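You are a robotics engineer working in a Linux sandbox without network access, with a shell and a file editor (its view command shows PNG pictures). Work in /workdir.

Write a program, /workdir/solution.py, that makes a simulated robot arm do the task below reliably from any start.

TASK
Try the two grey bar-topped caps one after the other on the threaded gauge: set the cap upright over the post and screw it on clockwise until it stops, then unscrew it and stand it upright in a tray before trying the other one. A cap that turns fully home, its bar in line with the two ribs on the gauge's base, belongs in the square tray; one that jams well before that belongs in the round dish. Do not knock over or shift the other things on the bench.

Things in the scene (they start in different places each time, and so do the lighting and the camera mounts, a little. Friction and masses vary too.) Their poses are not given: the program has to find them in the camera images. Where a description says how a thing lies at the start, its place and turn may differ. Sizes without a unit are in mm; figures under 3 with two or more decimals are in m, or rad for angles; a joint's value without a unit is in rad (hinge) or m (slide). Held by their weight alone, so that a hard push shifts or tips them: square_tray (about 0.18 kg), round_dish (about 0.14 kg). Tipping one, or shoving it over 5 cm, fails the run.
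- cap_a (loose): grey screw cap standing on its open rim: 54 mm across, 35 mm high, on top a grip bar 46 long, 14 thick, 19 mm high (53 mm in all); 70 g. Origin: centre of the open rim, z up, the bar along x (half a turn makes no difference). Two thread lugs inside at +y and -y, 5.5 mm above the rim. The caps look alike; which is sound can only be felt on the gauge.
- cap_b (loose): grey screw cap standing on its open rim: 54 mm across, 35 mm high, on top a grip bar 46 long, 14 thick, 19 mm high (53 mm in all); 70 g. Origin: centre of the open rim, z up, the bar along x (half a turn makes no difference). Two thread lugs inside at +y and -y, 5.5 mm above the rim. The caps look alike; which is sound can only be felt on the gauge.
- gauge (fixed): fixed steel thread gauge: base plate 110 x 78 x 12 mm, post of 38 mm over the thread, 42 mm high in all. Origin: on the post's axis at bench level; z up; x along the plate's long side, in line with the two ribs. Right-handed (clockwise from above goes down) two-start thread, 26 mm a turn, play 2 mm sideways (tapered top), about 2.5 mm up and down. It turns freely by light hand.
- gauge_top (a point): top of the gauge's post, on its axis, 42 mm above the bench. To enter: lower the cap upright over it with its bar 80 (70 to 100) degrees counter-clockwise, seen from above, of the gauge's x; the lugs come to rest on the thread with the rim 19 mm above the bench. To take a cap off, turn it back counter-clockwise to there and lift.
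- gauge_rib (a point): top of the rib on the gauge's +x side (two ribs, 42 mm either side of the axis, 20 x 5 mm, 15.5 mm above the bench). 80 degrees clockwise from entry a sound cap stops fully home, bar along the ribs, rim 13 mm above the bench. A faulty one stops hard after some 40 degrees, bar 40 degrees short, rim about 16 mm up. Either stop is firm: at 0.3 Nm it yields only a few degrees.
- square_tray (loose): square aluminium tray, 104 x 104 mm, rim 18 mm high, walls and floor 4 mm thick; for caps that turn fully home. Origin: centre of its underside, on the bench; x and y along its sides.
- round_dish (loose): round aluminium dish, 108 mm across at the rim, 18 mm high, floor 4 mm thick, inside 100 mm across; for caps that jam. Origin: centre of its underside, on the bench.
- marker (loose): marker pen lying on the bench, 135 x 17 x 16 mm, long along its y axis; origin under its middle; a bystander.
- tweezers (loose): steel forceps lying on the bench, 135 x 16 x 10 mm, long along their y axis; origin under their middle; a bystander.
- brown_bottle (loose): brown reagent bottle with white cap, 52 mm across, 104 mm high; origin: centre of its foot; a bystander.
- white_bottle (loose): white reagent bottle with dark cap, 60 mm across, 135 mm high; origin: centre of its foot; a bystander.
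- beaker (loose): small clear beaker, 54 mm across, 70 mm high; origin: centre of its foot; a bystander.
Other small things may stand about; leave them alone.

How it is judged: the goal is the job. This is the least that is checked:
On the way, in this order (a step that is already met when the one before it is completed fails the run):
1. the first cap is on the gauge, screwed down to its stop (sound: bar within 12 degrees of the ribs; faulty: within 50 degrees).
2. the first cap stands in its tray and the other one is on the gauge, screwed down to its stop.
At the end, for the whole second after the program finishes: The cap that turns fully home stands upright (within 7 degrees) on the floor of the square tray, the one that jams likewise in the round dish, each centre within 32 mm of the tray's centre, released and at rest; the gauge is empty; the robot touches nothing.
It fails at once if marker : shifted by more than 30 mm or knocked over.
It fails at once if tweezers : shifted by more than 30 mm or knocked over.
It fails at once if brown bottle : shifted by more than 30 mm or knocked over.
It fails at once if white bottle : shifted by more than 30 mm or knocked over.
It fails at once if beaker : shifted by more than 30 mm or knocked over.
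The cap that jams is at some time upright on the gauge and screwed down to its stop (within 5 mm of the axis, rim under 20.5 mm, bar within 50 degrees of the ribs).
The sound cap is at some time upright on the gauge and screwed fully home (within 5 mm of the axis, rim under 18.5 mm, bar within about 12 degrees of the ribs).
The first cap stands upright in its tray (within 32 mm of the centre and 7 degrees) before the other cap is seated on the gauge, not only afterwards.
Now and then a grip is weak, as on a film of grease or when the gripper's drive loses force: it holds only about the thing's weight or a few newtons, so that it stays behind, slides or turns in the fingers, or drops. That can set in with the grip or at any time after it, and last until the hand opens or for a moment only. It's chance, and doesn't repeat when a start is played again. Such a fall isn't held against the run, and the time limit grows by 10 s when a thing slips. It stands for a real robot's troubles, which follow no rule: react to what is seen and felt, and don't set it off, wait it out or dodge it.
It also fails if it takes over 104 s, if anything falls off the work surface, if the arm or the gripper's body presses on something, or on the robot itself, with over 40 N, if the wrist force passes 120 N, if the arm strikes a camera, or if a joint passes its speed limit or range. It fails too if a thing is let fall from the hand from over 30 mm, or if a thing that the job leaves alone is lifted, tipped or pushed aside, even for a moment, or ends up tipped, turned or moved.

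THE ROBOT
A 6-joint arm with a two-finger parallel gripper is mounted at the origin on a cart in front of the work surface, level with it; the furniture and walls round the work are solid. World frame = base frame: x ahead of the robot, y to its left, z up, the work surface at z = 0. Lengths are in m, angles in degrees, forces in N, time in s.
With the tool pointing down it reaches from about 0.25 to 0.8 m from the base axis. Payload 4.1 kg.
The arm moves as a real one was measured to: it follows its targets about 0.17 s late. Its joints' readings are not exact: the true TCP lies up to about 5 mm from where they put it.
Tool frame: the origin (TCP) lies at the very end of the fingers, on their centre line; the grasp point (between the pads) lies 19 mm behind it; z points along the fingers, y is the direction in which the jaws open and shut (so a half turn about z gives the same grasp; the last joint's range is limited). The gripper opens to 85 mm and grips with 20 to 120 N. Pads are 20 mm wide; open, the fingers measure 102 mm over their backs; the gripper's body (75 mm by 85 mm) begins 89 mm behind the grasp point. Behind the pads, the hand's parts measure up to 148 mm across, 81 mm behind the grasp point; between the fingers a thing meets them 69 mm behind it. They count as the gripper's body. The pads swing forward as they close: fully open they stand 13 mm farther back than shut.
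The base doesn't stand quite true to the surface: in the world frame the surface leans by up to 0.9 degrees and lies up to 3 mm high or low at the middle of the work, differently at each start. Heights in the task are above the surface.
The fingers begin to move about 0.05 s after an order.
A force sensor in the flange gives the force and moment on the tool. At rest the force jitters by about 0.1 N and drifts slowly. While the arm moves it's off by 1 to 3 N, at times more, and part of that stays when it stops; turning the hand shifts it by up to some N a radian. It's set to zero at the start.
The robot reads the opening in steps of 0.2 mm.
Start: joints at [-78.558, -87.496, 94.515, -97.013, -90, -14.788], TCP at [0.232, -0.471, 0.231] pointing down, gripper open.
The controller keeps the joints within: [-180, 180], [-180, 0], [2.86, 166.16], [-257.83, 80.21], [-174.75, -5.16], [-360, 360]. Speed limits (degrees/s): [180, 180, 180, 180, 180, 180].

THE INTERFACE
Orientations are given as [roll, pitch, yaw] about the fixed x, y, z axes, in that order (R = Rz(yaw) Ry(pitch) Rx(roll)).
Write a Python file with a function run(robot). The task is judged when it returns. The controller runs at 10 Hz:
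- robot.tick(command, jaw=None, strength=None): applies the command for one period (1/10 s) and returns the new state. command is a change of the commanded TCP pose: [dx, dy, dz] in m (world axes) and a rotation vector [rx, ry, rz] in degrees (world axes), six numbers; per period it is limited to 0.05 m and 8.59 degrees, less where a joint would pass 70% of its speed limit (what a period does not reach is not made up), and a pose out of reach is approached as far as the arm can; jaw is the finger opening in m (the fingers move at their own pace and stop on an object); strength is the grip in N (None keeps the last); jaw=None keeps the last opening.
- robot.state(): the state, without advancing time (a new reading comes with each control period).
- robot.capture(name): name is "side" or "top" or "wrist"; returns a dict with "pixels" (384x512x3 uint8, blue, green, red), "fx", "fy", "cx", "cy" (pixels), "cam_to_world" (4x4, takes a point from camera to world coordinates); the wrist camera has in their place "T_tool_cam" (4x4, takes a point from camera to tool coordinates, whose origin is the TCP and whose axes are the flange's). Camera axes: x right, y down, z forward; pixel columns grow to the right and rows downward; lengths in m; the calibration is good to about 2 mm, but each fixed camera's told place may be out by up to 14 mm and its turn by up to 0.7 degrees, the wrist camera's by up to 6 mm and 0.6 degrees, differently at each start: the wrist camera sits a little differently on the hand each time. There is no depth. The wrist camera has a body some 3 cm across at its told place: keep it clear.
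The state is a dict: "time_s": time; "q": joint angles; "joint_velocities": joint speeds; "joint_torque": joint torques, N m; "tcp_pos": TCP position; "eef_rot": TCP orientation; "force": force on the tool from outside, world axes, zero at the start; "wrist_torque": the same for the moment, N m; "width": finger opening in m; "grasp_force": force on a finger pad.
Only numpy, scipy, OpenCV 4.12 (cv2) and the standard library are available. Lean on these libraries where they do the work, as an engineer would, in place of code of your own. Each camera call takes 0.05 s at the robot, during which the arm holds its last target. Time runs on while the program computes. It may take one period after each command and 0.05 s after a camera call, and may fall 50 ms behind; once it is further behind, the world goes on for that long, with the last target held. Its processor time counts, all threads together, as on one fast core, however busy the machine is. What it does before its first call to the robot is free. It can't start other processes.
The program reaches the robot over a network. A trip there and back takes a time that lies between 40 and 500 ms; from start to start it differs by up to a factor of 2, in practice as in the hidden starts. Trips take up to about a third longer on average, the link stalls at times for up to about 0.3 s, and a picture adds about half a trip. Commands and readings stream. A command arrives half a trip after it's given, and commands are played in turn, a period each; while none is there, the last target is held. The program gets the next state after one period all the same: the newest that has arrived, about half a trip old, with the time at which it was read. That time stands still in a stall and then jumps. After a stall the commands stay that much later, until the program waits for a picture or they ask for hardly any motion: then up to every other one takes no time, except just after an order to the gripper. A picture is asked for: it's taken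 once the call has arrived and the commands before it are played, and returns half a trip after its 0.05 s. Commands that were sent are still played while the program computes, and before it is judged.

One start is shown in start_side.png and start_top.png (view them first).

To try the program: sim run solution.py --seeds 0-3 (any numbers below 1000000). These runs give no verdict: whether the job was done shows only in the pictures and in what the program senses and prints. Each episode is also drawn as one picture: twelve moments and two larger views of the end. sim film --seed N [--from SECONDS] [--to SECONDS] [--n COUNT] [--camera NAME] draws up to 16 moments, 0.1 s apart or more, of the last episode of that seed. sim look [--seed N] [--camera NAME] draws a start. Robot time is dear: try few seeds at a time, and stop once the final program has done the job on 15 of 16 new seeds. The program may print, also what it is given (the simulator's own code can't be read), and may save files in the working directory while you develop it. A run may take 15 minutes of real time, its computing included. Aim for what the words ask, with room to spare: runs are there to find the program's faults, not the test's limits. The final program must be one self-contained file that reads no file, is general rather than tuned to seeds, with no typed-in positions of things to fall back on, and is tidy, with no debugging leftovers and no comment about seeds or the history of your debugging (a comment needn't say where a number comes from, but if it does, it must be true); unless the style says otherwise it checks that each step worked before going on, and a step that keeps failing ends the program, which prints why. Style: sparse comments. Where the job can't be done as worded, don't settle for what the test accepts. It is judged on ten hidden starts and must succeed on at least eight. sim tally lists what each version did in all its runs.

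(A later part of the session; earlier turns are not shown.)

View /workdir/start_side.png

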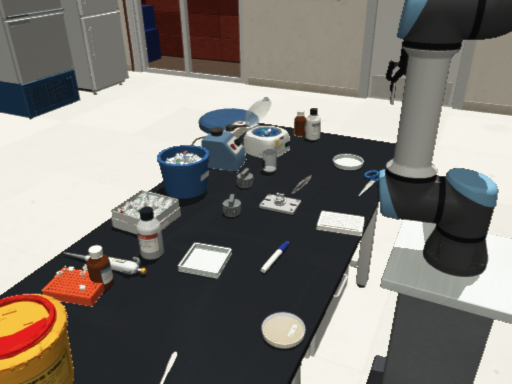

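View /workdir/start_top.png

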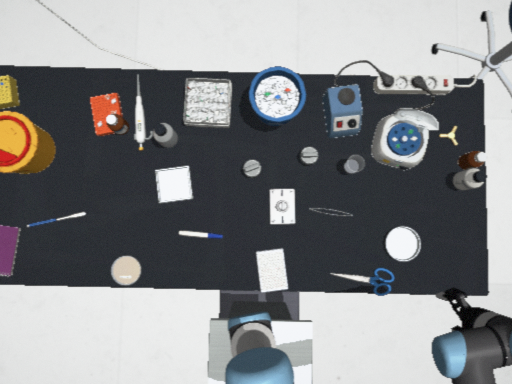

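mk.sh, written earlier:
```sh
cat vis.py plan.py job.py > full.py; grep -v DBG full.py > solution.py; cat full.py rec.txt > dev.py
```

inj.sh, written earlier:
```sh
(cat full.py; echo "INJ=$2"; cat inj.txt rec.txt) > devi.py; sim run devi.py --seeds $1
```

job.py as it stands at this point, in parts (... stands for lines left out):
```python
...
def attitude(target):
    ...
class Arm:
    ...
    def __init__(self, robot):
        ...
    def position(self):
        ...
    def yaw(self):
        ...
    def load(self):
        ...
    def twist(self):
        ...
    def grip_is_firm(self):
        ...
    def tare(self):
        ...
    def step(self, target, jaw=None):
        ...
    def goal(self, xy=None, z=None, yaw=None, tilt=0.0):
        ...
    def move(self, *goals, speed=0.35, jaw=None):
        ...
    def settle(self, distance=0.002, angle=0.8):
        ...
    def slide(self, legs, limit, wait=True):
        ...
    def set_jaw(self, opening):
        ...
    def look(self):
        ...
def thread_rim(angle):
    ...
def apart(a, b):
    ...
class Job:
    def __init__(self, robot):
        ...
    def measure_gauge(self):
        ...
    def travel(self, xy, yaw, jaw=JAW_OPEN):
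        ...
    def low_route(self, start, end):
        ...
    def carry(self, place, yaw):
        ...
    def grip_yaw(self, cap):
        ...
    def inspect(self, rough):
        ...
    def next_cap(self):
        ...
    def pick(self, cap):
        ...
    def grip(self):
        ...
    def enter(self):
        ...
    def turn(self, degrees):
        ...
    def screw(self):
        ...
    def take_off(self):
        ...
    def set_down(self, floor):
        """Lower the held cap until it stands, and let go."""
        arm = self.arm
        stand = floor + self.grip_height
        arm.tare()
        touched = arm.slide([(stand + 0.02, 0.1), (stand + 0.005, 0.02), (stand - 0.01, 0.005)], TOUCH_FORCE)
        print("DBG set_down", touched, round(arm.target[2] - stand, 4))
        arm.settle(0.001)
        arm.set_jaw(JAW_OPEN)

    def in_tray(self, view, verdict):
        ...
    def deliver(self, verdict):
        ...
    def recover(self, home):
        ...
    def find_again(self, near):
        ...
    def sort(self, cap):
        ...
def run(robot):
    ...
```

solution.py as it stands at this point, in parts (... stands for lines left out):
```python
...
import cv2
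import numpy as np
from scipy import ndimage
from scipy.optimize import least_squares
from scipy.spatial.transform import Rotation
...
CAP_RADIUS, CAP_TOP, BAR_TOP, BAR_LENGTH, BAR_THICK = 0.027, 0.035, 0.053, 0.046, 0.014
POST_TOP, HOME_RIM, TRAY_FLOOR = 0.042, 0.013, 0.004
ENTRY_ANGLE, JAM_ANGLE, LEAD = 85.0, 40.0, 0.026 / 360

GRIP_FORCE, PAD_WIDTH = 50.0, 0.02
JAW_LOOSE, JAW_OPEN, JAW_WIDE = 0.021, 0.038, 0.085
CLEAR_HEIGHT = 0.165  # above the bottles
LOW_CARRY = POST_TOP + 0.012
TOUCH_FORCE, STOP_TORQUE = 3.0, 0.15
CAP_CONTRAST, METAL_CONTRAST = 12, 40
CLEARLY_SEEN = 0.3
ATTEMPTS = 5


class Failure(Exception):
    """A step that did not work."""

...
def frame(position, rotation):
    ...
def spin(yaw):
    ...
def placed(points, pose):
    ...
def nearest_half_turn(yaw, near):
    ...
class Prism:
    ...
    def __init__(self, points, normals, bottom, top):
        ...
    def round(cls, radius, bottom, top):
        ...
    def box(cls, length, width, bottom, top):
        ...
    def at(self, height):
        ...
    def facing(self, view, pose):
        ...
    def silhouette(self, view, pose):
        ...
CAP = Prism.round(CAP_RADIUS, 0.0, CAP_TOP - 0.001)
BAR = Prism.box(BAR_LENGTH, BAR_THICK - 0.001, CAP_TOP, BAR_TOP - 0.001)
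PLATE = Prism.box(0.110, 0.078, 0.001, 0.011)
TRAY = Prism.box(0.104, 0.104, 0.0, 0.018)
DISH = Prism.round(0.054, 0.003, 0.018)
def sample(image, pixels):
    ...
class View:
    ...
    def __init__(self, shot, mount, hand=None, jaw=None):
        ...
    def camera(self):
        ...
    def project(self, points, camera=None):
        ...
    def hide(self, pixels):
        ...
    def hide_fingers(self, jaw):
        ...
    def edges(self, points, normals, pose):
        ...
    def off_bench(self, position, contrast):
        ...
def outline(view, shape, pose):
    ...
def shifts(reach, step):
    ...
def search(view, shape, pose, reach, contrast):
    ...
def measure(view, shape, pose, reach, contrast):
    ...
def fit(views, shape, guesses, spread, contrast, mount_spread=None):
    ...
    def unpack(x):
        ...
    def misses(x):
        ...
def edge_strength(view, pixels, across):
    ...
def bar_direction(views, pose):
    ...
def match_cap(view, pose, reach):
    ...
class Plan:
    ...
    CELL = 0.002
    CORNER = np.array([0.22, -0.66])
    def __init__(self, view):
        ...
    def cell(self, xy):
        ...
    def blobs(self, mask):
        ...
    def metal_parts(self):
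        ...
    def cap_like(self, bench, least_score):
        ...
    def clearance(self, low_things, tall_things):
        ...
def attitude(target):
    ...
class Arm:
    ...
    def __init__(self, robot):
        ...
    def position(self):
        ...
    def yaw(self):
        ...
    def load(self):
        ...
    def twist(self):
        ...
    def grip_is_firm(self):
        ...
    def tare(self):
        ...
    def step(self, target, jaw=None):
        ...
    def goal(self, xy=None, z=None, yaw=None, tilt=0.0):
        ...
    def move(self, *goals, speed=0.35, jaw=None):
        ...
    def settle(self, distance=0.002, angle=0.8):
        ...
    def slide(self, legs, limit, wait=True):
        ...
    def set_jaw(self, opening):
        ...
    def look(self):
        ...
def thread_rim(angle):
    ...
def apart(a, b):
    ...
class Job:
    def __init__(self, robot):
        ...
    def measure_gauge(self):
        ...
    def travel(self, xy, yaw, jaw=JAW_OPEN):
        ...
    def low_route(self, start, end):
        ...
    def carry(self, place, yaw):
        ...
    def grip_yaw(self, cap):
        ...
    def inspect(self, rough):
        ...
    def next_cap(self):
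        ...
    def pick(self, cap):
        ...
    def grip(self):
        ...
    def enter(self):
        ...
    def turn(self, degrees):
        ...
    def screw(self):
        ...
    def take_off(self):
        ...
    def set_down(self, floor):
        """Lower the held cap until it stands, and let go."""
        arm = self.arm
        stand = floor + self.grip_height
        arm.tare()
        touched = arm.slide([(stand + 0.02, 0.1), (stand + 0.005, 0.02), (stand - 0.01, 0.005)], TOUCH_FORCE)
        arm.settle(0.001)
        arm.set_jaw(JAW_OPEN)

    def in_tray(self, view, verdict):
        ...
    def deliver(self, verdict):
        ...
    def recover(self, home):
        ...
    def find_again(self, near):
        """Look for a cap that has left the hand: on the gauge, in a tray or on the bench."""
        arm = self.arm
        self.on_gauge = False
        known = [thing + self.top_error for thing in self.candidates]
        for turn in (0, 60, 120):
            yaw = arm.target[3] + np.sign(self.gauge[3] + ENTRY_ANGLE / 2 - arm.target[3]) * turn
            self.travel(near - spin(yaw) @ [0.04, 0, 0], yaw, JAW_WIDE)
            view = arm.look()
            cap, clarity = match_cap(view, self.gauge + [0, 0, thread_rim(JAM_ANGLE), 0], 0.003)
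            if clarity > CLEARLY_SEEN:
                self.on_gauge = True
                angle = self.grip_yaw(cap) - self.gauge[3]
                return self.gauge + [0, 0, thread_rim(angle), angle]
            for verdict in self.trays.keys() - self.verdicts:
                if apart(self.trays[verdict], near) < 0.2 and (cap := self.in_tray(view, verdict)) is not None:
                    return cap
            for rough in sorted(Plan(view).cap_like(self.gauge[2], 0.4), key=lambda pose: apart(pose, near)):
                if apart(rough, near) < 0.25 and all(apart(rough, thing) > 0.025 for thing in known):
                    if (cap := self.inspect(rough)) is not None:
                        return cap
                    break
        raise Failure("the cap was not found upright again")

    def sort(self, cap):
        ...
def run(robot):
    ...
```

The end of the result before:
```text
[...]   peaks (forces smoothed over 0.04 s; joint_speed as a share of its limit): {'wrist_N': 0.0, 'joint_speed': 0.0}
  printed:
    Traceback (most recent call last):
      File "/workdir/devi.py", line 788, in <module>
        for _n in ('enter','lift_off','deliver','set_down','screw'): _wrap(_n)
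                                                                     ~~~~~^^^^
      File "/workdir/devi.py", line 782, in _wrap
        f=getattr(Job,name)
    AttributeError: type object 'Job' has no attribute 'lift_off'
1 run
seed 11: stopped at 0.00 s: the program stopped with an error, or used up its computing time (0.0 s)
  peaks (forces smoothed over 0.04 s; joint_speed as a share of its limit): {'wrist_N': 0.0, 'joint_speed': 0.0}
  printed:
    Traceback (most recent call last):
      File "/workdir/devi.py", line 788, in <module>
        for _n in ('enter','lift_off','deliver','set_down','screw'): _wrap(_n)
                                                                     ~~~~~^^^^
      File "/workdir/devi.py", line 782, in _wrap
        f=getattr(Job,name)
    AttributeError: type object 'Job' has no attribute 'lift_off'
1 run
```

```bash
cd /workdir; sed -i "s/'lift_off'/'take_off'/" inj.txt; sh inj.sh 10 "{('screw',1):3}";  sh inj.sh 11 "{('take_off',0):24}"
```

```text
seed 10: ran (84.25 s, 0.21 s of it while the program computed)
  peaks (forces smoothed over 0.04 s; joint_speed as a share of its limit): {'wrist_N': 22.71, 'joint_speed': 0.44}
  printed:
    DBG gauge [ 0.5706  0.045   0.0039 -8.0888] 1.0 [ 0.0041 -0.0076  0.0039  0.    ]
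    DBG inspect [ 0.6681 -0.1416  0.0039 60.    ] 0.97 0.71
    DBG inspect2 [ 0.6668 -0.1406  0.0035 60.    ] 0.99 0.67
    DBG pick True -0.0
    DBG carry 0.093 [ 0.6542 -0.0294] 14.8
    DBG enter True 0.001 20.2
    stop felt 37 degrees short of the ribs, at 0.30 Nm
    DBG carry 0.201 None 26.4917
    DBG tray [-0.0014 -0.004  -0.0001  0.0001] 1.0
    DBG set_down True -0.0009
    DBG in_tray faulty [  0.       0.       0.004  167.9999] 0.63
    the faulty cap stands in its tray (34.7 s)
    DBG inspect [ 0.6981  0.0864  0.0039 69.    ] 0.59 0.54
    DBG inspect2 [ 0.6975  0.0855  0.0037 63.    ] 1.0 0.54
    DBG pick True 0.0008
    DBG carry 0.094 [0.6341 0.0653] 42.5583
    DBG enter True 0.0003 47.6667
    INJECT 48.5667 [ 0.5706  0.045   0.0591 64.9112  0.    ]
    stop felt 95 degrees short of the ribs, at 0.00 Nm
    the cap caught where it has no stop (48.9 s)
    DBG carry 0.094 [0.6341 0.0653] 51.0417
    DBG set_down True 0.008
    DBG inspect [ 0.6975  0.0855  0.0037 78.    ] 0.99 0.66
    DBG inspect2 [ 0.6976  0.0857  0.0032 78.    ] 1.0 0.56
    DBG pick True 0.0013
    DBG carry 0.094 [0.6341 0.0654] 61.9083
    DBG enter True -0.0002 67.1083
    stop felt -1 degrees short of the ribs, at 0.24 Nm
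    DBG carry 0.094 [0.5231 0.2423] 76.7083
    DBG tray [-0.002  -0.0001  0.0004  0.5116] 1.0
    DBG set_down True 0.0032
    DBG in_tray sound [-0.001   0.      0.004  -7.3815] 0.38
    the sound cap stands in its tray (82.8 s)
    d/r_82731612.pkl
seed 10 drawn, picture: /workdir/pics/film_22_10.png
1 run
seed 11: ran (63.47 s, 0.16 s of it while the program computed)
  peaks (forces smoothed over 0.04 s; joint_speed as a share of its limit): {'wrist_N': 27.42, 'joint_speed': 0.45}
  printed:
    DBG gauge [  0.5319   0.0468  -0.001  -12.0206] 0.9918478260869565 [ 0.0197 -0.0019 -0.001   0.    ]
    DBG inspect [  0.6337   0.1661  -0.001  138.    ] 0.99 0.61
    DBG inspect2 [  0.6324   0.1658  -0.0004 138.    ] 0.97 0.67
    DBG pick True 0.0011
    DBG carry 0.089 [0.5821 0.1063] 14.3833
    DBG enter True 0.0002 20.9083
    stop felt -1 degrees short of the ribs, at 0.30 Nm
    INJECT 29.6 [ 0.5319  0.0468  0.0598 72.9794  0.    ]
    DBG carry 0.089 [0.5067 0.2131] 30.6083
    DBG tray [ 0.0008  0.0044 -0.0003 -0.0149] 1.0
    DBG set_down True 0.0129
    DBG in_tray sound [  0.001    0.001    0.004  157.8898] 0.75
    the sound cap stands in its tray (36.1 s)
    DBG inspect [ 0.6497 -0.1059 -0.001  18.    ] 0.89 0.64
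    DBG inspect2 [ 0.6497 -0.1042  0.0013 21.    ] 0.99 0.62
    DBG pick True 0.0009
    DBG carry 0.089 [ 0.5908 -0.0287] 43.7833
    DBG enter True 0.0003 49.5
    stop felt 38 degrees short of the ribs, at 0.28 Nm
    DBG carry 0.089 [ 0.4978 -0.1791] 55.7
    DBG tray [-0.005  -0.0048  0.0002  0.1534] 1.0
    DBG set_down True 0.0031
    DBG in_tray faulty [ 0.     -0.001   0.004  23.8466] 0.67
    the faulty cap stands in its tray (62.1 s)
    d/r_79566405.pkl
seed 11 drawn, picture: /workdir/pics/film_23_11.png
1 run
```

```bash
cd /workdir; sed -i 's/CLEARLY_SEEN = 0.3/CLEARLY_SEEN = 0.25/' vis.py; sed -i 's/thread_rim(JAM_ANGLE), 0\], 0.003)/thread_rim(JAM_ANGLE), 0], 0.004)/; s/bar < 0.25/bar < CLEARLY_SEEN/; s/bar > 0.25/bar > CLEARLY_SEEN/' job.py; sh mk.sh; cat solution.py | sed -n '1,400p'; awk 'length>120' solution.py; sim run dev.py --seeds 28,31,20
```

```text
"""Try two screw caps on the thread gauge and sort them by where they stop."""
import cv2
import numpy as np
from scipy import ndimage
from scipy.optimize import least_squares
from scipy.spatial.transform import Rotation

cv2.setNumThreads(1)

CAP_RADIUS, CAP_TOP, BAR_TOP, BAR_LENGTH, BAR_THICK = 0.027, 0.035, 0.053, 0.046, 0.014
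POST_TOP, HOME_RIM, TRAY_FLOOR = 0.042, 0.013, 0.004
ENTRY_ANGLE, JAM_ANGLE, LEAD = 85.0, 40.0, 0.026 / 360

GRIP_FORCE, PAD_WIDTH = 50.0, 0.02
JAW_LOOSE, JAW_OPEN, JAW_WIDE = 0.021, 0.038, 0.085
CLEAR_HEIGHT = 0.165  # above the bottles
LOW_CARRY = POST_TOP + 0.012
TOUCH_FORCE, STOP_TORQUE = 3.0, 0.15
CAP_CONTRAST, METAL_CONTRAST = 12, 40
CLEARLY_SEEN = 0.25
ATTEMPTS = 5


class Failure(Exception):
    """A step that did not work."""


# ---------------------------------------------------------------- geometry

def frame(position, rotation):
    matrix = np.eye(4)
    matrix[:3, :3], matrix[:3, 3] = rotation.as_matrix(), position
    return matrix


def spin(yaw):
    c, s = np.cos(np.radians(yaw)), np.sin(np.radians(yaw))
    return np.array([[c, -s, 0], [s, c, 0], [0, 0, 1]])


def placed(points, pose):
    """Object points in the world; a pose is (x, y, z, yaw)."""
    return points @ spin(pose[3]).T + pose[:3]


def nearest_half_turn(yaw, near):
    return near + (yaw - near + 90) % 180 - 90


class Prism:
    """An upright convex solid, given by points and outward normals round its section."""

    def __init__(self, points, normals, bottom, top):
        self.points = np.c_[points, np.zeros(len(points))]
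        self.normals = np.c_[normals, np.zeros(len(points))]
        self.bottom, self.top = bottom, top

    @classmethod
    def round(cls, radius, bottom, top):
        angles = np.linspace(0, 2 * np.pi, 72, endpoint=False)
        normals = np.c_[np.cos(angles), np.sin(angles)]
        return cls(radius * normals, normals, bottom, top)

    @classmethod
    def box(cls, length, width, bottom, top):
        half, points, normals = np.array([length, width]) / 2, [], []
        for normal in np.array([[1, 0], [0, 1], [-1, 0], [0, -1]]):
            along = normal[::-1] * half
            for share in np.linspace(-0.85, 0.85, max(4, int(np.abs(along).sum() / 0.002))):
                points.append(normal * half + share * along)
                normals.append(normal)
        return cls(np.array(points), np.array(normals), bottom, top)

    def at(self, height):
        return self.points + [0, 0, height]

    def facing(self, view, pose):
        eye = (view.camera[:3, 3] - pose[:3]) @ spin(pose[3])
        return np.sum((eye - self.points) * self.normals, axis=1) > 0

    def silhouette(self, view, pose):
        return np.where(self.facing(view, pose)[:, None], self.at(self.bottom), self.at(self.top))


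CAP = Prism.round(CAP_RADIUS, 0.0, CAP_TOP - 0.001)
BAR = Prism.box(BAR_LENGTH, BAR_THICK - 0.001, CAP_TOP, BAR_TOP - 0.001)
PLATE = Prism.box(0.110, 0.078, 0.001, 0.011)
TRAY = Prism.box(0.104, 0.104, 0.0, 0.018)
DISH = Prism.round(0.054, 0.003, 0.018)


# ------------------------------------------------------------------ vision

def sample(image, pixels):
    flat = pixels.reshape(-1, pixels.shape[-2], 2).astype(np.float32)
    values = cv2.remap(image, flat, None, cv2.INTER_LINEAR, borderMode=cv2.BORDER_REPLICATE)
    return values.reshape(pixels.shape[:-1] + image.shape[2:])


class View:
    """A picture and where it was taken from: hand (world from tool) times mount (tool from camera)."""

    def __init__(self, shot, mount, hand=None, jaw=None):
        self.colour = shot["pixels"]
        self.grey = cv2.cvtColor(self.colour, cv2.COLOR_BGR2GRAY).astype(np.float32)
        self.focal, self.centre = np.array([shot["fx"], shot["fy"]]), np.array([shot["cx"], shot["cy"]])
        self.mount, self.hand = mount, np.eye(4) if hand is None else hand
        shade = cv2.GaussianBlur(np.log(self.grey + 5), (0, 0), 0.8)
        self.slope = np.dstack(np.gradient(shade)[::-1])
        self.clear = np.zeros(self.grey.shape, np.float32)
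        self.clear[4:-4, 4:-4] = 1
        if jaw is not None:
            self.hide_fingers(jaw)

    @property
    def camera(self):
        return self.hand @ self.mount

    def project(self, points, camera=None):
        camera = self.camera if camera is None else camera
        local = (points - camera[:3, 3]) @ camera[:3, :3]
        return local[..., :2] / np.maximum(local[..., 2:], 0.01) * self.focal + self.centre

    def hide(self, pixels):
        cv2.fillConvexPoly(self.clear, cv2.convexHull(np.round(pixels).astype(np.int32)), 0)

    def hide_fingers(self, jaw):
        tip = 0.002 - 0.013 * (jaw / JAW_WIDE) ** 2
        for side in (1, -1):
            corners = [[x, side * (jaw / 2 + y), z] for z, thick in ((tip, 0.009), (tip - 0.045, 0.016))
                       for x in (0.013, -0.013) for y in (-0.004, thick)]
            self.hide(self.project(np.array(corners), self.mount))
        self.clear[int(self.project(np.array([0, 0, tip - 0.038]), self.mount)[1]):] = 0

    def edges(self, points, normals, pose):
        """Pixels of edge points and the outward unit normals of the edges in the picture."""
        pixels = self.project(placed(points, pose))
        along = self.project(placed(points + 0.001 * np.cross([0, 0, 1], normals), pose)) - pixels
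        across = along[:, ::-1] * [-1, 1]
        return pixels, across / np.linalg.norm(across, axis=1, keepdims=True)

    def off_bench(self, position, contrast):
        """0 on the dark bench round a position, in light or shade, rising to 1 on brighter things."""
        around = np.mgrid[-0.09:0.09:30j, -0.09:0.09:30j, 0:0:1j].reshape(3, -1).T + position[:3]
        pixels = self.project(around)
        levels = sample(self.grey, pixels)[sample(self.clear, pixels) > 0.5]
        levels = levels[levels < 1.5 * np.median(self.grey)]
        bench = np.percentile(levels, 65) if len(levels) > 20 else np.median(self.grey)
        return np.clip((self.grey - bench - 2) / contrast, 0, 1).astype(np.float32)


def outline(view, shape, pose):
    """The silhouette points of a shape that the view shows, with their normals."""
    points = shape.silhouette(view, pose)
    pixels = view.project(placed(points, pose))
    shown = sample(view.clear, pixels) > 0.99
    if shape is CAP:
        # The side wall can be as dark as the bench, so only the top edge is used, where the bar leaves it free.
        top, across = view.edges(CAP.at(CAP.top), CAP.normals, pose)
        shown &= np.abs(np.sum((pixels - top) * across, axis=1)) < 1.5
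        bar = view.project(placed(np.r_[BAR.at(BAR.bottom), BAR.at(BAR_TOP)], pose))
        hull = cv2.convexHull(bar.astype(np.float32))
        shown &= np.array([cv2.pointPolygonTest(hull, tuple(p), True) < -2 for p in pixels])
    return points[shown], shape.normals[shown]


def shifts(reach, step):
    span = np.arange(-reach, reach + step / 2, step)
    return np.stack(np.meshgrid(span, span, [0.0]), axis=-1).reshape(-1, 3)


def search(view, shape, pose, reach, contrast):
    """Slide a shape over the bench to where its outline best parts bright from dark."""
    points = shape.silhouette(view, pose)[::2]
    _, across = view.edges(points, shape.normals[::2], pose)
    moves = shifts(reach, 0.002)
    pixels = view.project(placed(points, pose) + moves[:, None])
    bright = view.off_bench(pose, contrast)
    step = sample(bright, pixels - 2 * across) - sample(bright, pixels + 2 * across)
    scores = np.mean(step * sample(view.clear, pixels), axis=1)
    best = np.argmax(scores)
    return pose + np.r_[moves[best], 0], scores[best]


def measure(view, shape, pose, reach, contrast):
    """Outline points, the pixels at which the picture has their edges, and the edge normals."""
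    points, normals = outline(view, shape, pose)
    if len(points) < 12:
        raise Failure("the thing looked for is out of sight")
    pixels, across = view.edges(points, normals, pose)
    offsets = np.arange(-reach - 1, reach + 1.01, 0.25)
    profile = sample(view.grey, pixels[:, None] + offsets[:, None] * across[:, None])
    bench = sample(view.grey, pixels + (reach + 2) * across)
    profile = np.clip((profile - bench[:, None] - 2) / contrast, 0, 1)
    drop = ndimage.gaussian_filter1d(profile, 3, axis=1, order=1, mode="nearest") * -7.5
    best = np.argmax(drop * (1 - 0.3 * (offsets / (reach + 1)) ** 2), axis=1)
    found = (drop[np.arange(len(best)), best] > 0.25) & (np.abs(offsets[best]) <= reach)
    return points[found], (pixels + offsets[best, None] * across)[found], across[found]


def fit(views, shape, guesses, spread, contrast, mount_spread=None):
    """Fit a pose, and if asked the camera's mount, to a shape's outline in several views.

    There is one guess at the pose for each view. Returns the pose, the mount and the share of the outline that agrees with them."""
    # The last unknown is how many pixels too far out the edges of a bright thing are found.
    prior = np.r_[spread, [] if mount_spread is None else mount_spread, 0.3]
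    pose, mount = guesses[-1], views[0].mount.copy()

    def unpack(x):
        change = x * prior
        if mount_spread is None:
            return pose + change[:4], mount
        return pose + change[:4], mount @ frame(change[4:7], Rotation.from_rotvec(change[7:10], degrees=True))

    def misses(x):
        trial, trial_mount = unpack(x)
        return x[-1] * prior[-1] + np.concatenate([
            np.sum((view.project(placed(points, trial), view.hand @ trial_mount) - pixels) * across, axis=1)
            for view, (points, pixels, across) in zip(views, seen)])

    x = np.zeros(len(prior))
    for reach, loss in ((4, "linear"), (3, "soft_l1"), (2, "soft_l1")):
        seen = [measure(view, shape, guess, reach, contrast) for view, guess in zip(views, guesses)]
        x = least_squares(lambda x: np.r_[misses(x), 0.3 * x], x, loss=loss, f_scale=0.5, ftol=1e-4).x
        if mount_spread is None:
            guesses = [unpack(x)[0]] * len(views)
    total = sum(len(outline(view, shape, unpack(x)[0])[0]) for view in views)
    return (*unpack(x), np.sum(np.abs(misses(x)) < 1.2) / max(total, 1))


def edge_strength(view, pixels, across):
    """How well the picture's edges lie across the given normals, whatever their contrast."""
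    slope = sample(view.slope, pixels)
    normal = np.sum(slope * across, axis=-1) ** 2
    whole = np.sum(slope ** 2, axis=-1)
    return (2 * normal - whole) / (whole + 0.015 ** 2) * sample(view.clear, pixels)


def bar_direction(views, pose):
    """Yaw of the bar on a cap at the given place, and how clearly the bar is seen."""
    yaws = np.arange(0, 180, 3.0)
    scores = np.zeros(len(yaws))
    for view in views:
        for i, yaw in enumerate(yaws):
            trial = np.r_[pose[:3], yaw]
            foot = BAR.facing(view, trial)
            points = np.r_[BAR.at(BAR.top), BAR.at(BAR.bottom)[foot]]
            pixels, across = view.edges(points, np.r_[BAR.normals, BAR.normals[foot]], trial)
            scores[i] += edge_strength(view, pixels, across).mean() / len(views)
    scores = ndimage.gaussian_filter1d(scores, 1, mode="wrap")
    return yaws[np.argmax(scores)], scores.max() - np.median(scores)


def match_cap(view, pose, reach):
    """Find an upright cap on any background; returns its pose and how clearly it is seen."""
    points = CAP.silhouette(view, pose)
    _, across = view.edges(points, CAP.normals, pose)
    moves = shifts(reach, 0.001)
    scores = edge_strength(view, view.project(placed(points, pose) + moves[:, None]), across).mean(axis=1)
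    found = pose + np.r_[moves[np.argmax(scores)], 0]
    found[3], bar = bar_direction([view], found)
    return found, min(scores.max(), bar)


class Plan:
    """A view laid out flat over the part of the bench that the arm can reach."""
    CELL = 0.002
    CORNER = np.array([0.22, -0.66])

    def __init__(self, view):
        self.view = view
        xy = self.CORNER + self.CELL * np.moveaxis(np.mgrid[:310, :660], 0, -1)
        pixels = view.project(np.dstack([xy, np.full(xy.shape[:2], 0.02)]))
        shown = sample(view.clear, pixels) > 0.5
        colour = sample(view.colour, pixels).astype(np.float32)
        colour = (colour - np.median(colour[shown][::7], axis=0)) * shown[..., None]
        self.whiteness, self.brightness = colour.min(axis=2), colour.max(axis=2)

    def cell(self, xy):
        return np.round((xy - self.CORNER) / self.CELL).astype(int)

    def blobs(self, mask):
        """Centre, length, width, yaw and share of the bounding box filled, for each blob."""
        for contour in cv2.findContours(mask, cv2.RETR_LIST, cv2.CHAIN_APPROX_NONE)[0]:
            centre, (a, b), angle = cv2.minAreaRect(contour[..., ::-1].copy())
            if min(a, b) > 0:
                yield (self.CORNER + self.CELL * np.array(centre), self.CELL * max(a, b), self.CELL * min(a, b),
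                       nearest_half_turn(angle + 90 * (b > a), 0), cv2.contourArea(contour) / (a * b), contour)

    def metal_parts(self):
        """Rough poses of the gauge, the square tray and the round dish."""
        disc = cv2.getStructuringElement(cv2.MORPH_ELLIPSE, (15, 15))
        blobs = [blob for level in (25, 50, 90) for blob in self.blobs(
            cv2.morphologyEx(ndimage.binary_fill_holes(self.whiteness > level).astype(np.uint8), cv2.MORPH_OPEN, disc))]
        poses = []
        for name, wanted in (("gauge", (0.110, 0.079, 0.95)), ("square tray", (0.107, 0.106, 0.95)),
                             ("round dish", (0.108, 0.108, 0.785))):
            costs = [np.abs(np.subtract((b[1], b[2], b[4]), wanted)) @ (1, 1, 0.15) for b in blobs]
            if not costs or min(costs) > 0.02:
                raise Failure(f"the {name} is not to be seen")
            best = blobs[np.argmin(costs)]
            poses.append(np.r_[best[0], 0, best[3]])
        return poses

    def cap_like(self, bench, least_score):
        """Rough poses of things the size of a cap, the likeliest first."""
        spots = []
        for level in (30, 12):
            mask = cv2.morphologyEx((self.whiteness > level).astype(np.uint8), cv2.MORPH_CLOSE, np.ones((3, 3)))
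            depth = cv2.distanceTransform(mask, cv2.DIST_L2, 5) * self.CELL
            peaks = (depth == cv2.dilate(depth, np.ones((15, 15)))) & (depth > 0.017) & (depth < 0.036)
            for xy in self.CORNER + self.CELL * np.argwhere(peaks):
                if np.hypot(*xy) < 0.8 and all(np.hypot(*(xy - other)) > 0.025 for other in spots):
                    spots.append(xy)
        ranked = []
        for xy in spots:
            pose, score = search(self.view, CAP, np.r_[xy, bench, 0], 0.008, 2 * CAP_CONTRAST)
            if score > least_score:
                pose[3], bar = bar_direction([self.view], pose)
                ranked.append((score + bar, pose))
        return [pose for _, pose in sorted(ranked, key=lambda item: -item[0])]

    def clearance(self, low_things, tall_things):
        """Distance to anything that may be tall; things are (pose, radius), and slim ones are taken to lie flat."""
        mask = (self.brightness > 25).astype(np.uint8)
        for tall, things in enumerate((low_things, tall_things)):
            for pose, radius in things:
                cv2.circle(mask, self.cell(pose[:2])[::-1].tolist(), int(radius / self.CELL), tall, -1)
        mask = cv2.morphologyEx(mask, cv2.MORPH_OPEN, np.ones((4, 4)))
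        for _, length, width, _, _, contour in list(self.blobs(mask)):
            if width < 0.012 or (width < 0.026 and length > 0.08):
                cv2.drawContours(mask, [contour], 0, 0, -1)
        return cv2.distanceTransform(1 - mask, cv2.DIST_L2, 5) * self.CELL


# --------------------------------------------------------------------- arm

def attitude(target):
    return Rotation.from_euler("ZXY", [target[3], 180, target[4]], degrees=True)


class Arm:
    """Moves the hand through targets (x, y, z, yaw, tilt) and keeps watch on the grip."""

    def __init__(self, robot):
        self.robot, self.state = robot, robot.state()
        self.target = np.r_[self.state["tcp_pos"], self.state["eef_rot"][2], 0.0]
        self.holding = False
        self.unloaded = 0.0
        self.mount = None

    @property
    def position(self):
        return np.array(self.state["tcp_pos"])

    @property
    def yaw(self):
        return self.target[3] + (self.state["eef_rot"][2] - self.target[3] + 180) % 360 - 180

    @property
    def load(self):
        """Upward force on the hand since it was last tared."""
        return self.state["force"][2] - self.unloaded

    @property
    def twist(self):
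        return self.state["wrist_torque"][2]

    @property
    def grip_is_firm(self):
        return self.state["grasp_force"] > GRIP_FORCE / 2

    def tare(self):
        self.unloaded = self.state["force"][2]

    def step(self, target, jaw=None):
        turn = (attitude(target) * attitude(self.target).inv()).as_rotvec(degrees=True)
        self.state = self.robot.tick(np.r_[target[:3] - self.target[:3], turn].tolist(), jaw, GRIP_FORCE)
        self.target = np.array(target)
        if self.holding and self.state["width"] < 0.4 * BAR_THICK:
            self.holding = False
            raise Failure("the cap slipped out of the fingers")

    def goal(self, xy=None, z=None, yaw=None, tilt=0.0):
        return np.r_[self.target[:2] if xy is None else xy[:2], self.target[2] if z is None else z,
                     self.target[3] if yaw is None else yaw, tilt]

    def move(self, *goals, speed=0.35, jaw=None):
        """Go through the goals with smoothed starts, corners and stops."""
        path = [self.target]
        for goal in goals:
            change = goal - path[-1]
            seconds = np.hypot(np.linalg.norm(change[:3]) / speed, np.linalg.norm(change[3:]) / 78)
            path += list(np.linspace(path[-1], goal, int(np.ceil(seconds * 10)) + 1)[1:])
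        for target in ndimage.uniform_filter1d(np.array(path + [path[-1]]), 3, axis=0, mode="nearest")[1:]:
            self.step(target, jaw)

    def settle(self, distance=0.002, angle=0.8):
        for _ in range(15):
            self.step(self.target)
    There is one guess at the pose for each view. Returns the pose, the mount and the share of the outline that agrees with them."""
seed 28: ran (65.33 s, 0.19 s of it while the program computed)
  peaks (forces smoothed over 0.04 s; joint_speed as a share of its limit): {'wrist_N': 16.21, 'joint_speed': 0.44}
  printed:
    DBG gauge [ 0.5524 -0.0692  0.0048 26.4647] 1.0 [ 0.0043 -0.0192  0.0048  0.    ]
    DBG inspect [  0.5823   0.2388   0.0048 171.    ] 0.82 0.81
    DBG inspect2 [  0.5817   0.2408   0.0058 171.    ] 0.99 0.65
    DBG pick True 0.0013
    DBG carry 0.095 [0.567  0.0858] 14.625
    DBG enter True -0.0 21.225
    stop felt 39 degrees short of the ribs, at 0.25 Nm
    DBG carry 0.095 [ 0.5036 -0.1925] 27.025
    DBG tray [-0.0043  0.0006  0.0002 -0.0406] 1.0
    DBG set_down True -0.0003
    DBG in_tray faulty [ 0.     -0.001   0.004  66.0406] 0.72
    the faulty cap stands in its tray (33.5 s)
    DBG inspect [  0.6123  -0.2312   0.0048 165.    ] 0.9 0.69
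    DBG inspect2 [  0.612   -0.2296   0.0062 162.    ] 0.97 0.56
    DBG pick True 0.0008
    DBG carry 0.095 [ 0.4698 -0.1912] 40.4667
    DBG enter True 0.0008 47.0667
    stop felt -2 degrees short of the ribs, at 0.38 Nm
    DBG carry 0.095 [0.5427 0.1424] 57.2583
    DBG tray [ 0.0047  0.0018  0.0004 -0.9181] 1.0
    DBG set_down True 0.0012
    DBG in_tray sound [  0.      -0.001    0.004  197.9729] 0.7
    the sound cap stands in its tray (64.0 s)
    d/r_80740660.pkl
seed 31: ran (68.88 s, 0.11 s of it while the program computed)
  peaks (forces smoothed over 0.04 s; joint_speed as a share of its limit): {'wrist_N': 20.81, 'joint_speed': 0.43}
  printed:
    DBG gauge [ 0.5899 -0.0033  0.0047 34.3324] 1.0 [-0.0137 -0.0064  0.0047  0.    ]
    DBG inspect [ 0.6983  0.0896  0.0047 27.    ] 0.81 0.73
    DBG inspect2 [ 0.6984  0.091   0.0055 27.    ] 0.87 0.6
    DBG pick True 0.0023
    DBG carry 0.096 [0.6442 0.0438] 15.8417
    DBG enter True -0.0017 22.3583
    stop felt -1 degrees short of the ribs, at 0.31 Nm
    DBG carry 0.094 [ 0.5015 -0.1374] 32.4583
    DBG tray [-0.0021 -0.0006 -0.0001  0.1904] 1.0
    DBG set_down True -0.0035
    DBG in_tray sound [-0.001  0.     0.004 41.499] 0.69
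    the sound cap stands in its tray (40.2 s)
    DBG inspect [  0.6103  -0.1864   0.0047 174.    ] 0.75 0.6
    DBG inspect2 [  0.6113  -0.1843   0.0037 174.    ] 0.96 0.69
    DBG pick True 0.001
    DBG carry 0.095 [ 0.6006 -0.0938] 47.8667
    DBG enter True -0.0005 54.5583
    stop felt 38 degrees short of the ribs, at 0.32 Nm
    DBG carry 0.094 [0.5801 0.0896] 61.075
    DBG tray [ 0.0007 -0.0007  0.0004  0.0531] 1.0
    DBG set_down True 0.0013
    DBG in_tray faulty [  0.001    0.001    0.004  209.9469] 0.66
    the faulty cap stands in its tray (67.5 s)
    d/r_80932878.pkl
seed 20: ran (63.95 s, 0.16 s of it while the program computed)
  peaks (forces smoothed over 0.04 s; joint_speed as a share of its limit): {'wrist_N': 15.53, 'joint_speed': 0.45}
  printed:
    DBG gauge [ 0.4926 -0.0569  0.0029 24.0174] 1.0 [0.0049 0.0117 0.0029 0.    ]
    DBG inspect [ 0.5889  0.1237  0.0029 33.    ] 0.95 0.48
    DBG inspect2 [ 0.5887  0.124   0.001  30.    ] 1.0 0.54
    DBG pick True 0.0028
    DBG carry 0.095 [0.5407 0.0335] 13.7917
    DBG enter True -0.0012 19.8917
    stop felt -2 degrees short of the ribs, at 0.39 Nm
    DBG carry 0.093 [ 0.4877 -0.1641] 29.9833
    DBG tray [-0.0018  0.0018  0.0002  1.9774] 1.0
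    DBG set_down True 0.0026
    DBG in_tray sound [  0.       0.       0.004  199.0226] 0.58
    the sound cap stands in its tray (35.9 s)
    DBG inspect [  0.7049  -0.0703   0.0029 129.    ] 0.92 0.62
    DBG inspect2 [  0.7059  -0.0695   0.0042 129.    ] 0.98 0.61
    DBG pick True 0.0031
    DBG carry 0.095 [ 0.5992 -0.0632] 43.0333
    DBG enter True -0.0018 49.0417
    stop felt 38 degrees short of the ribs, at 0.30 Nm
    DBG carry 0.093 [0.4737 0.1664] 55.125
    DBG tray [ 0.0033  0.0024 -0.0002 -0.028 ] 1.0
    DBG set_down True -0.003
    DBG in_tray faulty [  0.      0.      0.004 201.028] 0.5
    the faulty cap stands in its tray (62.6 s)
    d/r_82112978.pkl
seed 20 drawn, picture: /workdir/pics/film_26_20.png
seed 28 drawn, picture: /workdir/pics/film_26_28.png
seed 31 drawn, picture: /workdir/pics/film_26_31.png
3 run
```

```bash
cd /workdir; python3 - <<'E'
s=open('vis.py').read()
s=s.replace('''    There is one guess at the pose for each view. Returns the pose, the mount and the share of the outline that agrees with them."""''','''    There is one guess at the pose for each view.
    Returns the pose, the mount and the share of the outline that agrees with them."""''')
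open('vis.py','w').write(s)
s=open('plan.py').read()
s=s.replace('''        blobs = [blob for level in (25, 50, 90) for blob in self.blobs(
            cv2.morphologyEx(ndimage.binary_fill_holes(self.whiteness > level).astype(np.uint8), cv2.MORPH_OPEN, disc))]
''','''        masks = [ndimage.binary_fill_holes(self.whiteness > level).astype(np.uint8) for level in (25, 50, 90)]
        blobs = [blob for mask in masks for blob in self.blobs(cv2.morphologyEx(mask, cv2.MORPH_OPEN, disc))]
''').replace("yaw and share of the bounding box filled, for each blob","yaw, share of the bounding box filled and contour of each blob")
open('plan.py','w').write(s)
s=open('job.py').read()
s=s.replace("        touched = arm.slide([(stand + 0.02","        touched = arm.slide([(stand + 0.02").replace('''round(arm.target[2] - stand, 4))
''','''round(arm.target[2] - stand, 4))
        if not touched:
            raise Failure("the cap was not felt to stand")
''')
open('job.py','w').write(s)
E
sh mk.sh; sed -n '400,$p' solution.py; sim run solution.py --seeds 100-107
```

```text
        for _ in range(15):
            self.step(self.target)
            if np.linalg.norm(self.position - self.target[:3]) < distance and abs(self.yaw - self.target[3]) < angle:
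                return

    def slide(self, legs, limit, wait=True):
        """Move straight up or down along (height, speed) legs.

        On meeting a force of `limit`, go back to where it was met and return True."""
        heights, end = [self.target[2]], legs[-1][0]
        sense = np.sign(end - heights[0])
        for height, speed in legs:
            count = int(np.ceil(sense * (height - heights[-1]) / speed * 10))
            heights += list(np.linspace(heights[-1], height, max(count, 0) + 1)[1:])
        for height in heights[1:] + [end] * (12 if wait else 0):
            before = self.position[2]
            self.step(self.goal(z=height))
            if -sense * self.load > limit:
                self.step(self.goal(z=(before + self.position[2]) / 2))
                return True
            if abs(self.position[2] - end) < 0.0005:
                break
        return False

    def set_jaw(self, opening):
        """Order the fingers, wait until they have come to rest and return their opening."""
        self.holding = False
        readings = {self.state["time_s"]: self.state["width"]}
        for _ in range(20):
            self.step(self.target, opening)
            readings[self.state["time_s"]] = self.state["width"]
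            widths = list(readings.values())
            started = abs(widths[0] - opening) - abs(widths[-1] - opening) > 0.002
            if abs(widths[-1] - opening) < 0.002 or (started and np.ptp(widths[-3:]) < 0.0005):
                break
        return self.state["width"]

    def look(self):
        self.settle()
        shot = self.robot.capture("wrist")
        self.state = self.robot.state()
        if self.mount is None:
            self.mount = np.array(shot["T_tool_cam"])
        hand = frame(self.position, Rotation.from_euler("xyz", self.state["eef_rot"], degrees=True))
        return View(shot, self.mount, hand, self.state["width"])


# --------------------------------------------------------------------- job

def thread_rim(angle):
    """Height of the rim when the lugs rest on the thread with the bar this far short of the ribs."""
    return HOME_RIM + LEAD * angle


def apart(a, b):
    return np.hypot(a[0] - b[0], a[1] - b[1])


class Job:
    def __init__(self, robot):
        self.arm = Arm(robot)
        shot = robot.capture("top")
        self.plan = Plan(View(shot, np.array(shot["cam_to_world"])))
        self.gauge, tray, dish = self.plan.metal_parts()
        self.trays = {"sound": tray, "faulty": dish}
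        self.candidates = self.plan.cap_like(0.0, 0.72)
        self.low_things = [(self.gauge, 0.075), (tray, 0.08), (dish, 0.063)]
        self.clearance = None
        self.top_error = np.zeros(4)
        self.verdicts = []
        self.on_gauge = False
        self.grip_height = CAP_TOP  # fingertips above the rim

    def measure_gauge(self):
        """Locate the gauge from several sides, which also calibrates the wrist and top cameras."""
        arm, pose, views, guesses = self.arm, self.gauge, [], []
        for yaw, tilt, distance in ((-70, 0, 0.17), (-10, 18, 0.14), (50, -15, 0.14), (110, 0, 0.09)):
            goal = arm.goal(yaw=yaw, tilt=tilt)
            goal[:3] = pose[:3] + [0, 0, 0.02] - attitude(goal).apply([0, 0, distance])
            arm.move(goal)
            views.append(arm.look())
            pose, _ = search(views[-1], PLATE, pose, 0.016 if guesses else 0.04, METAL_CONTRAST)
            pose, _, _ = fit(views[-1:], PLATE, [pose], (0.01, 0.01, 0.005, 5), METAL_CONTRAST)
            guesses.append(pose)
        pose, mount, agreement = fit(views, PLATE, guesses, (0.01, 0.01, 0.01, 2), METAL_CONTRAST,
                                     [0.002] * 3 + [0.15] * 3)
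        if agreement < 0.6:
            raise Failure("the views of the gauge do not agree")
        arm.mount[:] = mount
        self.top_error = np.r_[(pose - self.gauge)[:3], 0]
        self.trays = {verdict: tray + self.top_error for verdict, tray in self.trays.items()}
        self.gauge = pose

    def travel(self, xy, yaw, jaw=JAW_OPEN):
        """Take the empty hand to a place, above the bottles."""
        arm = self.arm
        rise = [arm.goal(z=CLEAR_HEIGHT)] if arm.target[2] < CLEAR_HEIGHT else []
        arm.move(*rise, arm.goal(xy, CLEAR_HEIGHT, yaw))
        arm.step(arm.target, jaw)

    def low_route(self, start, end):
        """A point to pass through that keeps a low carry clear of tall things, or None."""
        aside = np.array([start[1] - end[1], end[0] - start[0]]) / max(apart(start, end), 1e-6)
        for swerve in (0, 0.04, -0.04, 0.08, -0.08, 0.12, -0.12):
            via = (start + end) / 2 + swerve * aside
            way = np.r_[np.linspace(start, via, 30), np.linspace(via, end, 30)] - self.top_error[:2]
            room = ndimage.map_coordinates(self.clearance, self.plan.cell(way).T, order=0)
            if np.hypot(*via) > 0.33 and room.min() > np.clip(min(room[0], room[-1]) - 0.003, 0.042, 0.06):
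                return via
        return None

    def carry(self, place, yaw):
        """Bring the held cap over a place: low if there is a free way, else over the bottles."""
        arm = self.arm
        low = self.gauge[2] + LOW_CARRY + self.grip_height
        via = self.low_route(arm.target[:2], place[:2])
        height = CLEAR_HEIGHT + self.grip_height if via is None else low
        detour = [] if via is None else [arm.goal(via, height, (arm.target[3] + yaw) / 2)]
        if arm.target[2] < height - 0.005:
            arm.move(arm.goal(z=height), speed=0.2)
        arm.move(*detour, arm.goal(place, height, yaw), speed=0.25)
        if via is None:
            arm.move(arm.goal(z=low), speed=0.2)

    def grip_yaw(self, cap):
        return nearest_half_turn(cap[3], self.gauge[3] + ENTRY_ANGLE / 2)

    def inspect(self, rough):
        """Look at a thing on the bench from two sides; returns its pose if it is an upright cap."""
        arm = self.arm
        along = self.grip_yaw(rough)
        self.travel(rough, along + (90 if arm.target[3] > along else -90))
        views = [arm.look()]
        pose, score = search(views[0], CAP, rough, 0.02, CAP_CONTRAST)
        pose[3], bar = bar_direction(views, pose)
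        if score < 0.35 or bar < CLEARLY_SEEN:
            return None
        arm.move(arm.goal(pose, pose[2] + 0.09, self.grip_yaw(pose)))
        views.append(arm.look())
        guesses = [pose, search(views[1], CAP, pose, 0.008, CAP_CONTRAST)[0]]
        pose, _, agreement = fit(views, CAP, guesses, (0.01, 0.01, 0.002, 1e-3), CAP_CONTRAST)
        pose[3], bar = bar_direction(views, pose)
        return pose if agreement > 0.55 and bar > CLEARLY_SEEN else None

    def next_cap(self):
        """Inspect the cap-sized things in turn, each a second time from elsewhere if none passes."""
        for turn in (0, 45):
            for i, rough in enumerate(self.candidates):
                cap = self.inspect(rough + self.top_error + [0, 0, 0, turn])
                if cap is not None:
                    self.low_things.append((self.candidates.pop(i), 0.04))
                    sorted_caps = [(self.trays[verdict] - self.top_error, 0.035) for verdict in self.verdicts]
                    self.clearance = self.plan.clearance(self.low_things, sorted_caps)
                    return cap
        raise Failure("no further cap was found on the bench")

    def pick(self, cap):
        """Grip the bar as deep as it goes, with the fingertips resting on the cap's top."""
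        arm = self.arm
        top = cap[2] + CAP_TOP
        above = [arm.goal(cap, yaw=self.grip_yaw(cap))] if apart(arm.target, cap) > 0.01 else []
        arm.move(*above, arm.goal(cap, cap[2] + BAR_TOP + 0.01, self.grip_yaw(cap)), jaw=JAW_OPEN)
        arm.settle(0.003)
        arm.tare()
        if arm.slide([(top + 0.009, 0.035)], 2 * TOUCH_FORCE, wait=False):
            raise Failure("the fingers landed on something")
        arm.step(arm.target, JAW_LOOSE)
        touched = arm.slide([(top + 0.004, 0.012), (top - 0.009, 0.005)], TOUCH_FORCE)
        if not touched or arm.target[2] > top + 0.009:
            raise Failure("the top of the cap was not felt where it should be")
        self.grip_height = arm.target[2] - cap[2]
        self.grip()

    def grip(self):
        arm = self.arm
        for opening in (JAW_LOOSE, JAW_OPEN, JAW_OPEN):
            width = arm.set_jaw(0.0)
            if not 0.5 * BAR_THICK < width < BAR_THICK + 0.004:
                raise Failure(f"the fingers closed to {width * 1000:.0f} mm, not on the bar")
            if arm.grip_is_firm:
                arm.holding = True
                return
            print("the grip is weak: gripping again")
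            arm.set_jaw(opening)
        raise Failure("the grip stays weak")

    def enter(self):
        """Lower the held cap over the post until its lugs rest on the thread."""
        arm = self.arm
        self.carry(self.gauge, self.gauge[3] + ENTRY_ANGLE)
        arm.settle(0.0005, 0.3)
        arm.tare()
        seat = self.gauge[2] + thread_rim(ENTRY_ANGLE) + self.grip_height
        touched = arm.slide([(seat + 0.006, 0.016), (seat - 0.009, 0.005)], TOUCH_FORCE)
        early = arm.target[2] - seat
        if early > 0.016:
            raise Failure("the cap did not go over the post")
        self.on_gauge = True
        if not touched or early > 0.008:
            raise Failure("the thread was not felt where it should be")
        self.grip_height += early
        arm.move(arm.goal(z=arm.target[2] + 0.0008))
        arm.settle(0.0004)
        arm.tare()

    def turn(self, degrees):
        """One period along the thread, giving way to any push or pull."""
        arm = self.arm
        give = np.clip(0.00002 * (arm.load - np.clip(arm.load, -2, 2)), -0.0003, 0.0003)
        arm.step(arm.goal(z=arm.target[2] + LEAD * degrees + give, yaw=arm.target[3] + degrees))

    def screw(self):
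        """Turn clockwise, slowly where a stop may be, until one is felt; returns the verdict."""
        arm = self.arm
        history = [(arm.yaw, arm.twist)]
        while (angle := arm.target[3] - self.gauge[3]) > -15:
            to_stop = min(abs(angle + 2 - JAM_ANGLE), angle + 2)
            self.turn(-np.clip(to_stop / 5, 0.6, 3.0))
            # The torque reading drifts as the hand turns, so it is compared with one a little way back.
            free = next((twist for yaw, twist in reversed(history) if yaw > arm.yaw + 5), history[0][1])
            history.append((arm.yaw, arm.twist))
            met = arm.yaw - self.gauge[3]
            if arm.twist - free > STOP_TORQUE / 2:
                arm.settle(angle=0.4)
            elif abs(arm.load) > 3 * TOUCH_FORCE:
                raise Failure("the cap binds on the thread")
            # A weak grip cannot build up the torque; the bar prises the fingers apart instead.
            prised = arm.state["width"] - BAR_THICK
            if prised > 0.0015:
                met = arm.yaw - self.gauge[3] + np.degrees(prised / PAD_WIDTH)
            elif arm.twist - free < STOP_TORQUE:
                continue
            print(f"stop felt {met:.0f} degrees short of the ribs, at {arm.twist - free:.2f} Nm")
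            if abs(met) < 10:
                return "sound"
            if abs(met - JAM_ANGLE) < 10:
                return "faulty"
            raise Failure("the cap caught where it has no stop")
        raise Failure("no stop was felt")

    def take_off(self):
        """Turn the cap back to the entry and lift it clear of the post."""
        arm = self.arm
        entry = self.gauge[3] + ENTRY_ANGLE
        while abs(entry - arm.target[3]) > 0.01:
            self.turn(np.clip(entry - arm.target[3], -5, 5))
        arm.settle()
        if not arm.grip_is_firm:
            print("the grip has weakened: gripping again")
            arm.set_jaw(JAW_LOOSE)
            self.grip()
        clear = self.gauge[2] + LOW_CARRY + self.grip_height
        if arm.slide([(arm.target[2] + 0.006, 0.015), (clear, 0.05)], 3 * TOUCH_FORCE, wait=False):
            raise Failure("the cap did not come off the thread")
        arm.settle(0.006)
        self.on_gauge = False

    def set_down(self, floor):
        """Lower the held cap until it stands, and let go."""
        arm = self.arm
        stand = floor + self.grip_height
        arm.tare()
        touched = arm.slide([(stand + 0.02, 0.1), (stand + 0.005, 0.02), (stand - 0.01, 0.005)], TOUCH_FORCE)
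        if not touched:
            raise Failure("the cap was not felt to stand")
        arm.settle(0.001)
        arm.set_jaw(JAW_OPEN)

    def in_tray(self, view, verdict):
        """The pose of a cap seen standing in a tray, or None."""
        cap, clarity = match_cap(view, self.trays[verdict] + [0, 0, TRAY_FLOOR, 0], 0.024)
        return cap if clarity > CLEARLY_SEEN else None

    def deliver(self, verdict):
        arm = self.arm
        shape, rough = TRAY if verdict == "sound" else DISH, self.trays[verdict]
        self.carry(rough, arm.target[3])
        view = arm.look()
        held = np.r_[arm.position - [0, 0, self.grip_height], 0]
        view.hide(view.project(placed(1.15 * np.r_[CAP.at(-0.003), CAP.at(CAP_TOP)], held)))
        tray, _ = search(view, shape, rough, 0.02, METAL_CONTRAST)
        tray, _, agreement = fit([view], shape, [tray], (0.005, 0.005, 0.0005, 3), METAL_CONTRAST)
        if agreement > 0.6:
            self.trays[verdict] = tray
        arm.move(arm.goal(self.trays[verdict]))
        self.set_down(self.trays[verdict][2] + TRAY_FLOOR)
        arm.move(arm.goal(z=arm.target[2] + 0.08))
        if self.in_tray(arm.look(), verdict) is None:
            raise Failure("the cap is not seen standing in its tray")

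    def recover(self, home):
        """Empty the hand, standing a cap that is still held back on the bench; returns where the cap now is."""
        arm = self.arm
        try:
            if arm.holding:
                if self.on_gauge:
                    self.take_off()
                self.carry(home, arm.target[3])
                arm.settle()
                self.set_down(home[2])
                if (cap := self.inspect(np.r_[home[:3], arm.target[3]])) is not None:
                    return cap
        except Failure as failure:
            print(failure)
        lost_at = arm.position
        arm.set_jaw(JAW_OPEN)
        return self.find_again(lost_at)

    def find_again(self, near):
        """Look for a cap that has left the hand: on the gauge, in a tray or on the bench."""
        arm = self.arm
        self.on_gauge = False
        known = [thing + self.top_error for thing in self.candidates]
        for turn in (0, 60, 120):
            yaw = arm.target[3] + np.sign(self.gauge[3] + ENTRY_ANGLE / 2 - arm.target[3]) * turn
            self.travel(near - spin(yaw) @ [0.04, 0, 0], yaw, JAW_WIDE)
            view = arm.look()
            cap, clarity = match_cap(view, self.gauge + [0, 0, thread_rim(JAM_ANGLE), 0], 0.004)
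            if clarity > CLEARLY_SEEN:
                self.on_gauge = True
                angle = self.grip_yaw(cap) - self.gauge[3]
                return self.gauge + [0, 0, thread_rim(angle), angle]
            for verdict in self.trays.keys() - self.verdicts:
                if apart(self.trays[verdict], near) < 0.2 and (cap := self.in_tray(view, verdict)) is not None:
                    return cap
            for rough in sorted(Plan(view).cap_like(self.gauge[2], 0.4), key=lambda pose: apart(pose, near)):
                if apart(rough, near) < 0.25 and all(apart(rough, thing) > 0.025 for thing in known):
                    if (cap := self.inspect(rough)) is not None:
                        return cap
                    break
        raise Failure("the cap was not found upright again")

    def sort(self, cap):
        """Try one cap on the gauge and stand it in its tray, taking it up again after any mishap."""
        home, verdict = cap, None
        for _ in range(ATTEMPTS):
            try:
                self.pick(cap)
                if verdict is None:
                    if self.on_gauge:
                        raise Failure("a cap let go on the post leans, so it is set on afresh")
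                    self.enter()
                    felt = self.screw()
                    if felt in self.verdicts:
                        raise Failure(f"both caps feel {felt}")
                    verdict = felt
                if self.on_gauge:
                    self.take_off()
                self.deliver(verdict)
                break
            except Failure as failure:
                print(f"{failure} ({self.arm.state['time_s']:.1f} s)")
                cap = self.recover(home)
                if verdict is not None and apart(cap, self.trays[verdict]) < 0.018:
                    break
        else:
            raise Failure(f"gave up on a cap after {ATTEMPTS} attempts")
        self.verdicts.append(verdict)
        print(f"the {verdict} cap stands in its tray ({self.arm.state['time_s']:.1f} s)")


def run(robot):
    try:
        job = Job(robot)
        job.measure_gauge()
        for _ in range(2):
            job.sort(job.next_cap())
    except Failure as failure:
        print(f"stopped: {failure}")
seed 100: ran (64.62 s, 0.15 s of it while the program computed)
  peaks (forces smoothed over 0.04 s; joint_speed as a share of its limit): {'wrist_N': 27.74, 'joint_speed': 0.45}
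  printed:
    stop felt -1 degrees short of the ribs, at 0.31 Nm
    the sound cap stands in its tray (35.7 s)
    stop felt 38 degrees short of the ribs, at 0.27 Nm
    the faulty cap stands in its tray (63.2 s)
seed 101: ran (69.85 s, 0.12 s of it while the program computed)
  peaks (forces smoothed over 0.04 s; joint_speed as a share of its limit): {'wrist_N': 18.93, 'joint_speed': 0.45}
  printed:
    the grip is weak: gripping again
    the grip is weak: gripping again
    stop felt -2 degrees short of the ribs, at 0.45 Nm
    the sound cap stands in its tray (41.6 s)
    stop felt 38 degrees short of the ribs, at 0.28 Nm
    the faulty cap stands in its tray (68.5 s)
seed 102: ran (64.31 s, 0.07 s of it while the program computed)
  peaks (forces smoothed over 0.04 s; joint_speed as a share of its limit): {'wrist_N': 14.26, 'joint_speed': 0.44}
  printed:
    stop felt 39 degrees short of the ribs, at 0.20 Nm
    the faulty cap stands in its tray (32.5 s)
    stop felt -2 degrees short of the ribs, at 0.36 Nm
    the sound cap stands in its tray (62.9 s)
seed 103: ran (66.12 s, 0.17 s of it while the program computed)
  peaks (forces smoothed over 0.04 s; joint_speed as a share of its limit): {'wrist_N': 19.4, 'joint_speed': 0.45}
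  printed:
    stop felt -1 degrees short of the ribs, at 0.36 Nm
    the sound cap stands in its tray (37.8 s)
    stop felt 37 degrees short of the ribs, at 0.28 Nm
    the faulty cap stands in its tray (64.8 s)
seed 104: ran (70.37 s, 0.05 s of it while the program computed)
  peaks (forces smoothed over 0.04 s; joint_speed as a share of its limit): {'wrist_N': 25.27, 'joint_speed': 0.46}
  printed:
    stop felt -2 degrees short of the ribs, at 0.41 Nm
    the sound cap stands in its tray (38.2 s)
    the grip is weak: gripping again
    stop felt 38 degrees short of the ribs, at 0.28 Nm
    the faulty cap stands in its tray (69.0 s)
seed 105: ran (64.53 s, 0.07 s of it while the program computed)
  peaks (forces smoothed over 0.04 s; joint_speed as a share of its limit): {'wrist_N': 17.99, 'joint_speed': 0.44}
  printed:
    stop felt 39 degrees short of the ribs, at 0.27 Nm
    the faulty cap stands in its tray (33.2 s)
    stop felt -2 degrees short of the ribs, at 0.39 Nm
    the sound cap stands in its tray (63.2 s)
seed 106: ran (66.53 s, 0.14 s of it while the program computed)
  peaks (forces smoothed over 0.04 s; joint_speed as a share of its limit): {'wrist_N': 19.0, 'joint_speed': 0.45}
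  printed:
    stop felt -2 degrees short of the ribs, at 0.34 Nm
    the sound cap stands in its tray (39.3 s)
    stop felt 38 degrees short of the ribs, at 0.28 Nm
    the faulty cap stands in its tray (65.2 s)
seed 107: ran (64.59 s, 0.15 s of it while the program computed)
  peaks (forces smoothed over 0.04 s; joint_speed as a share of its limit): {'wrist_N': 34.21, 'joint_speed': 0.45}
  printed:
    stop felt 37 degrees short of the ribs, at 0.25 Nm
    the faulty cap stands in its tray (33.9 s)
    stop felt -2 degrees short of the ribs, at 0.31 Nm
    the sound cap stands in its tray (63.2 s)
seed 100 drawn, picture: /workdir/pics/film_34_100.png
seed 101 drawn, picture: /workdir/pics/film_34_101.png
seed 102 drawn, picture: /workdir/pics/film_34_102.png
seed 103 drawn, picture: /workdir/pics/film_34_103.png
seed 104 drawn, picture: /workdir/pics/film_34_104.png
seed 105 drawn, picture: /workdir/pics/film_34_105.png
seed 106 drawn, picture: /workdir/pics/film_34_106.png
seed 107 drawn, picture: /workdir/pics/film_34_107.png
8 run
```

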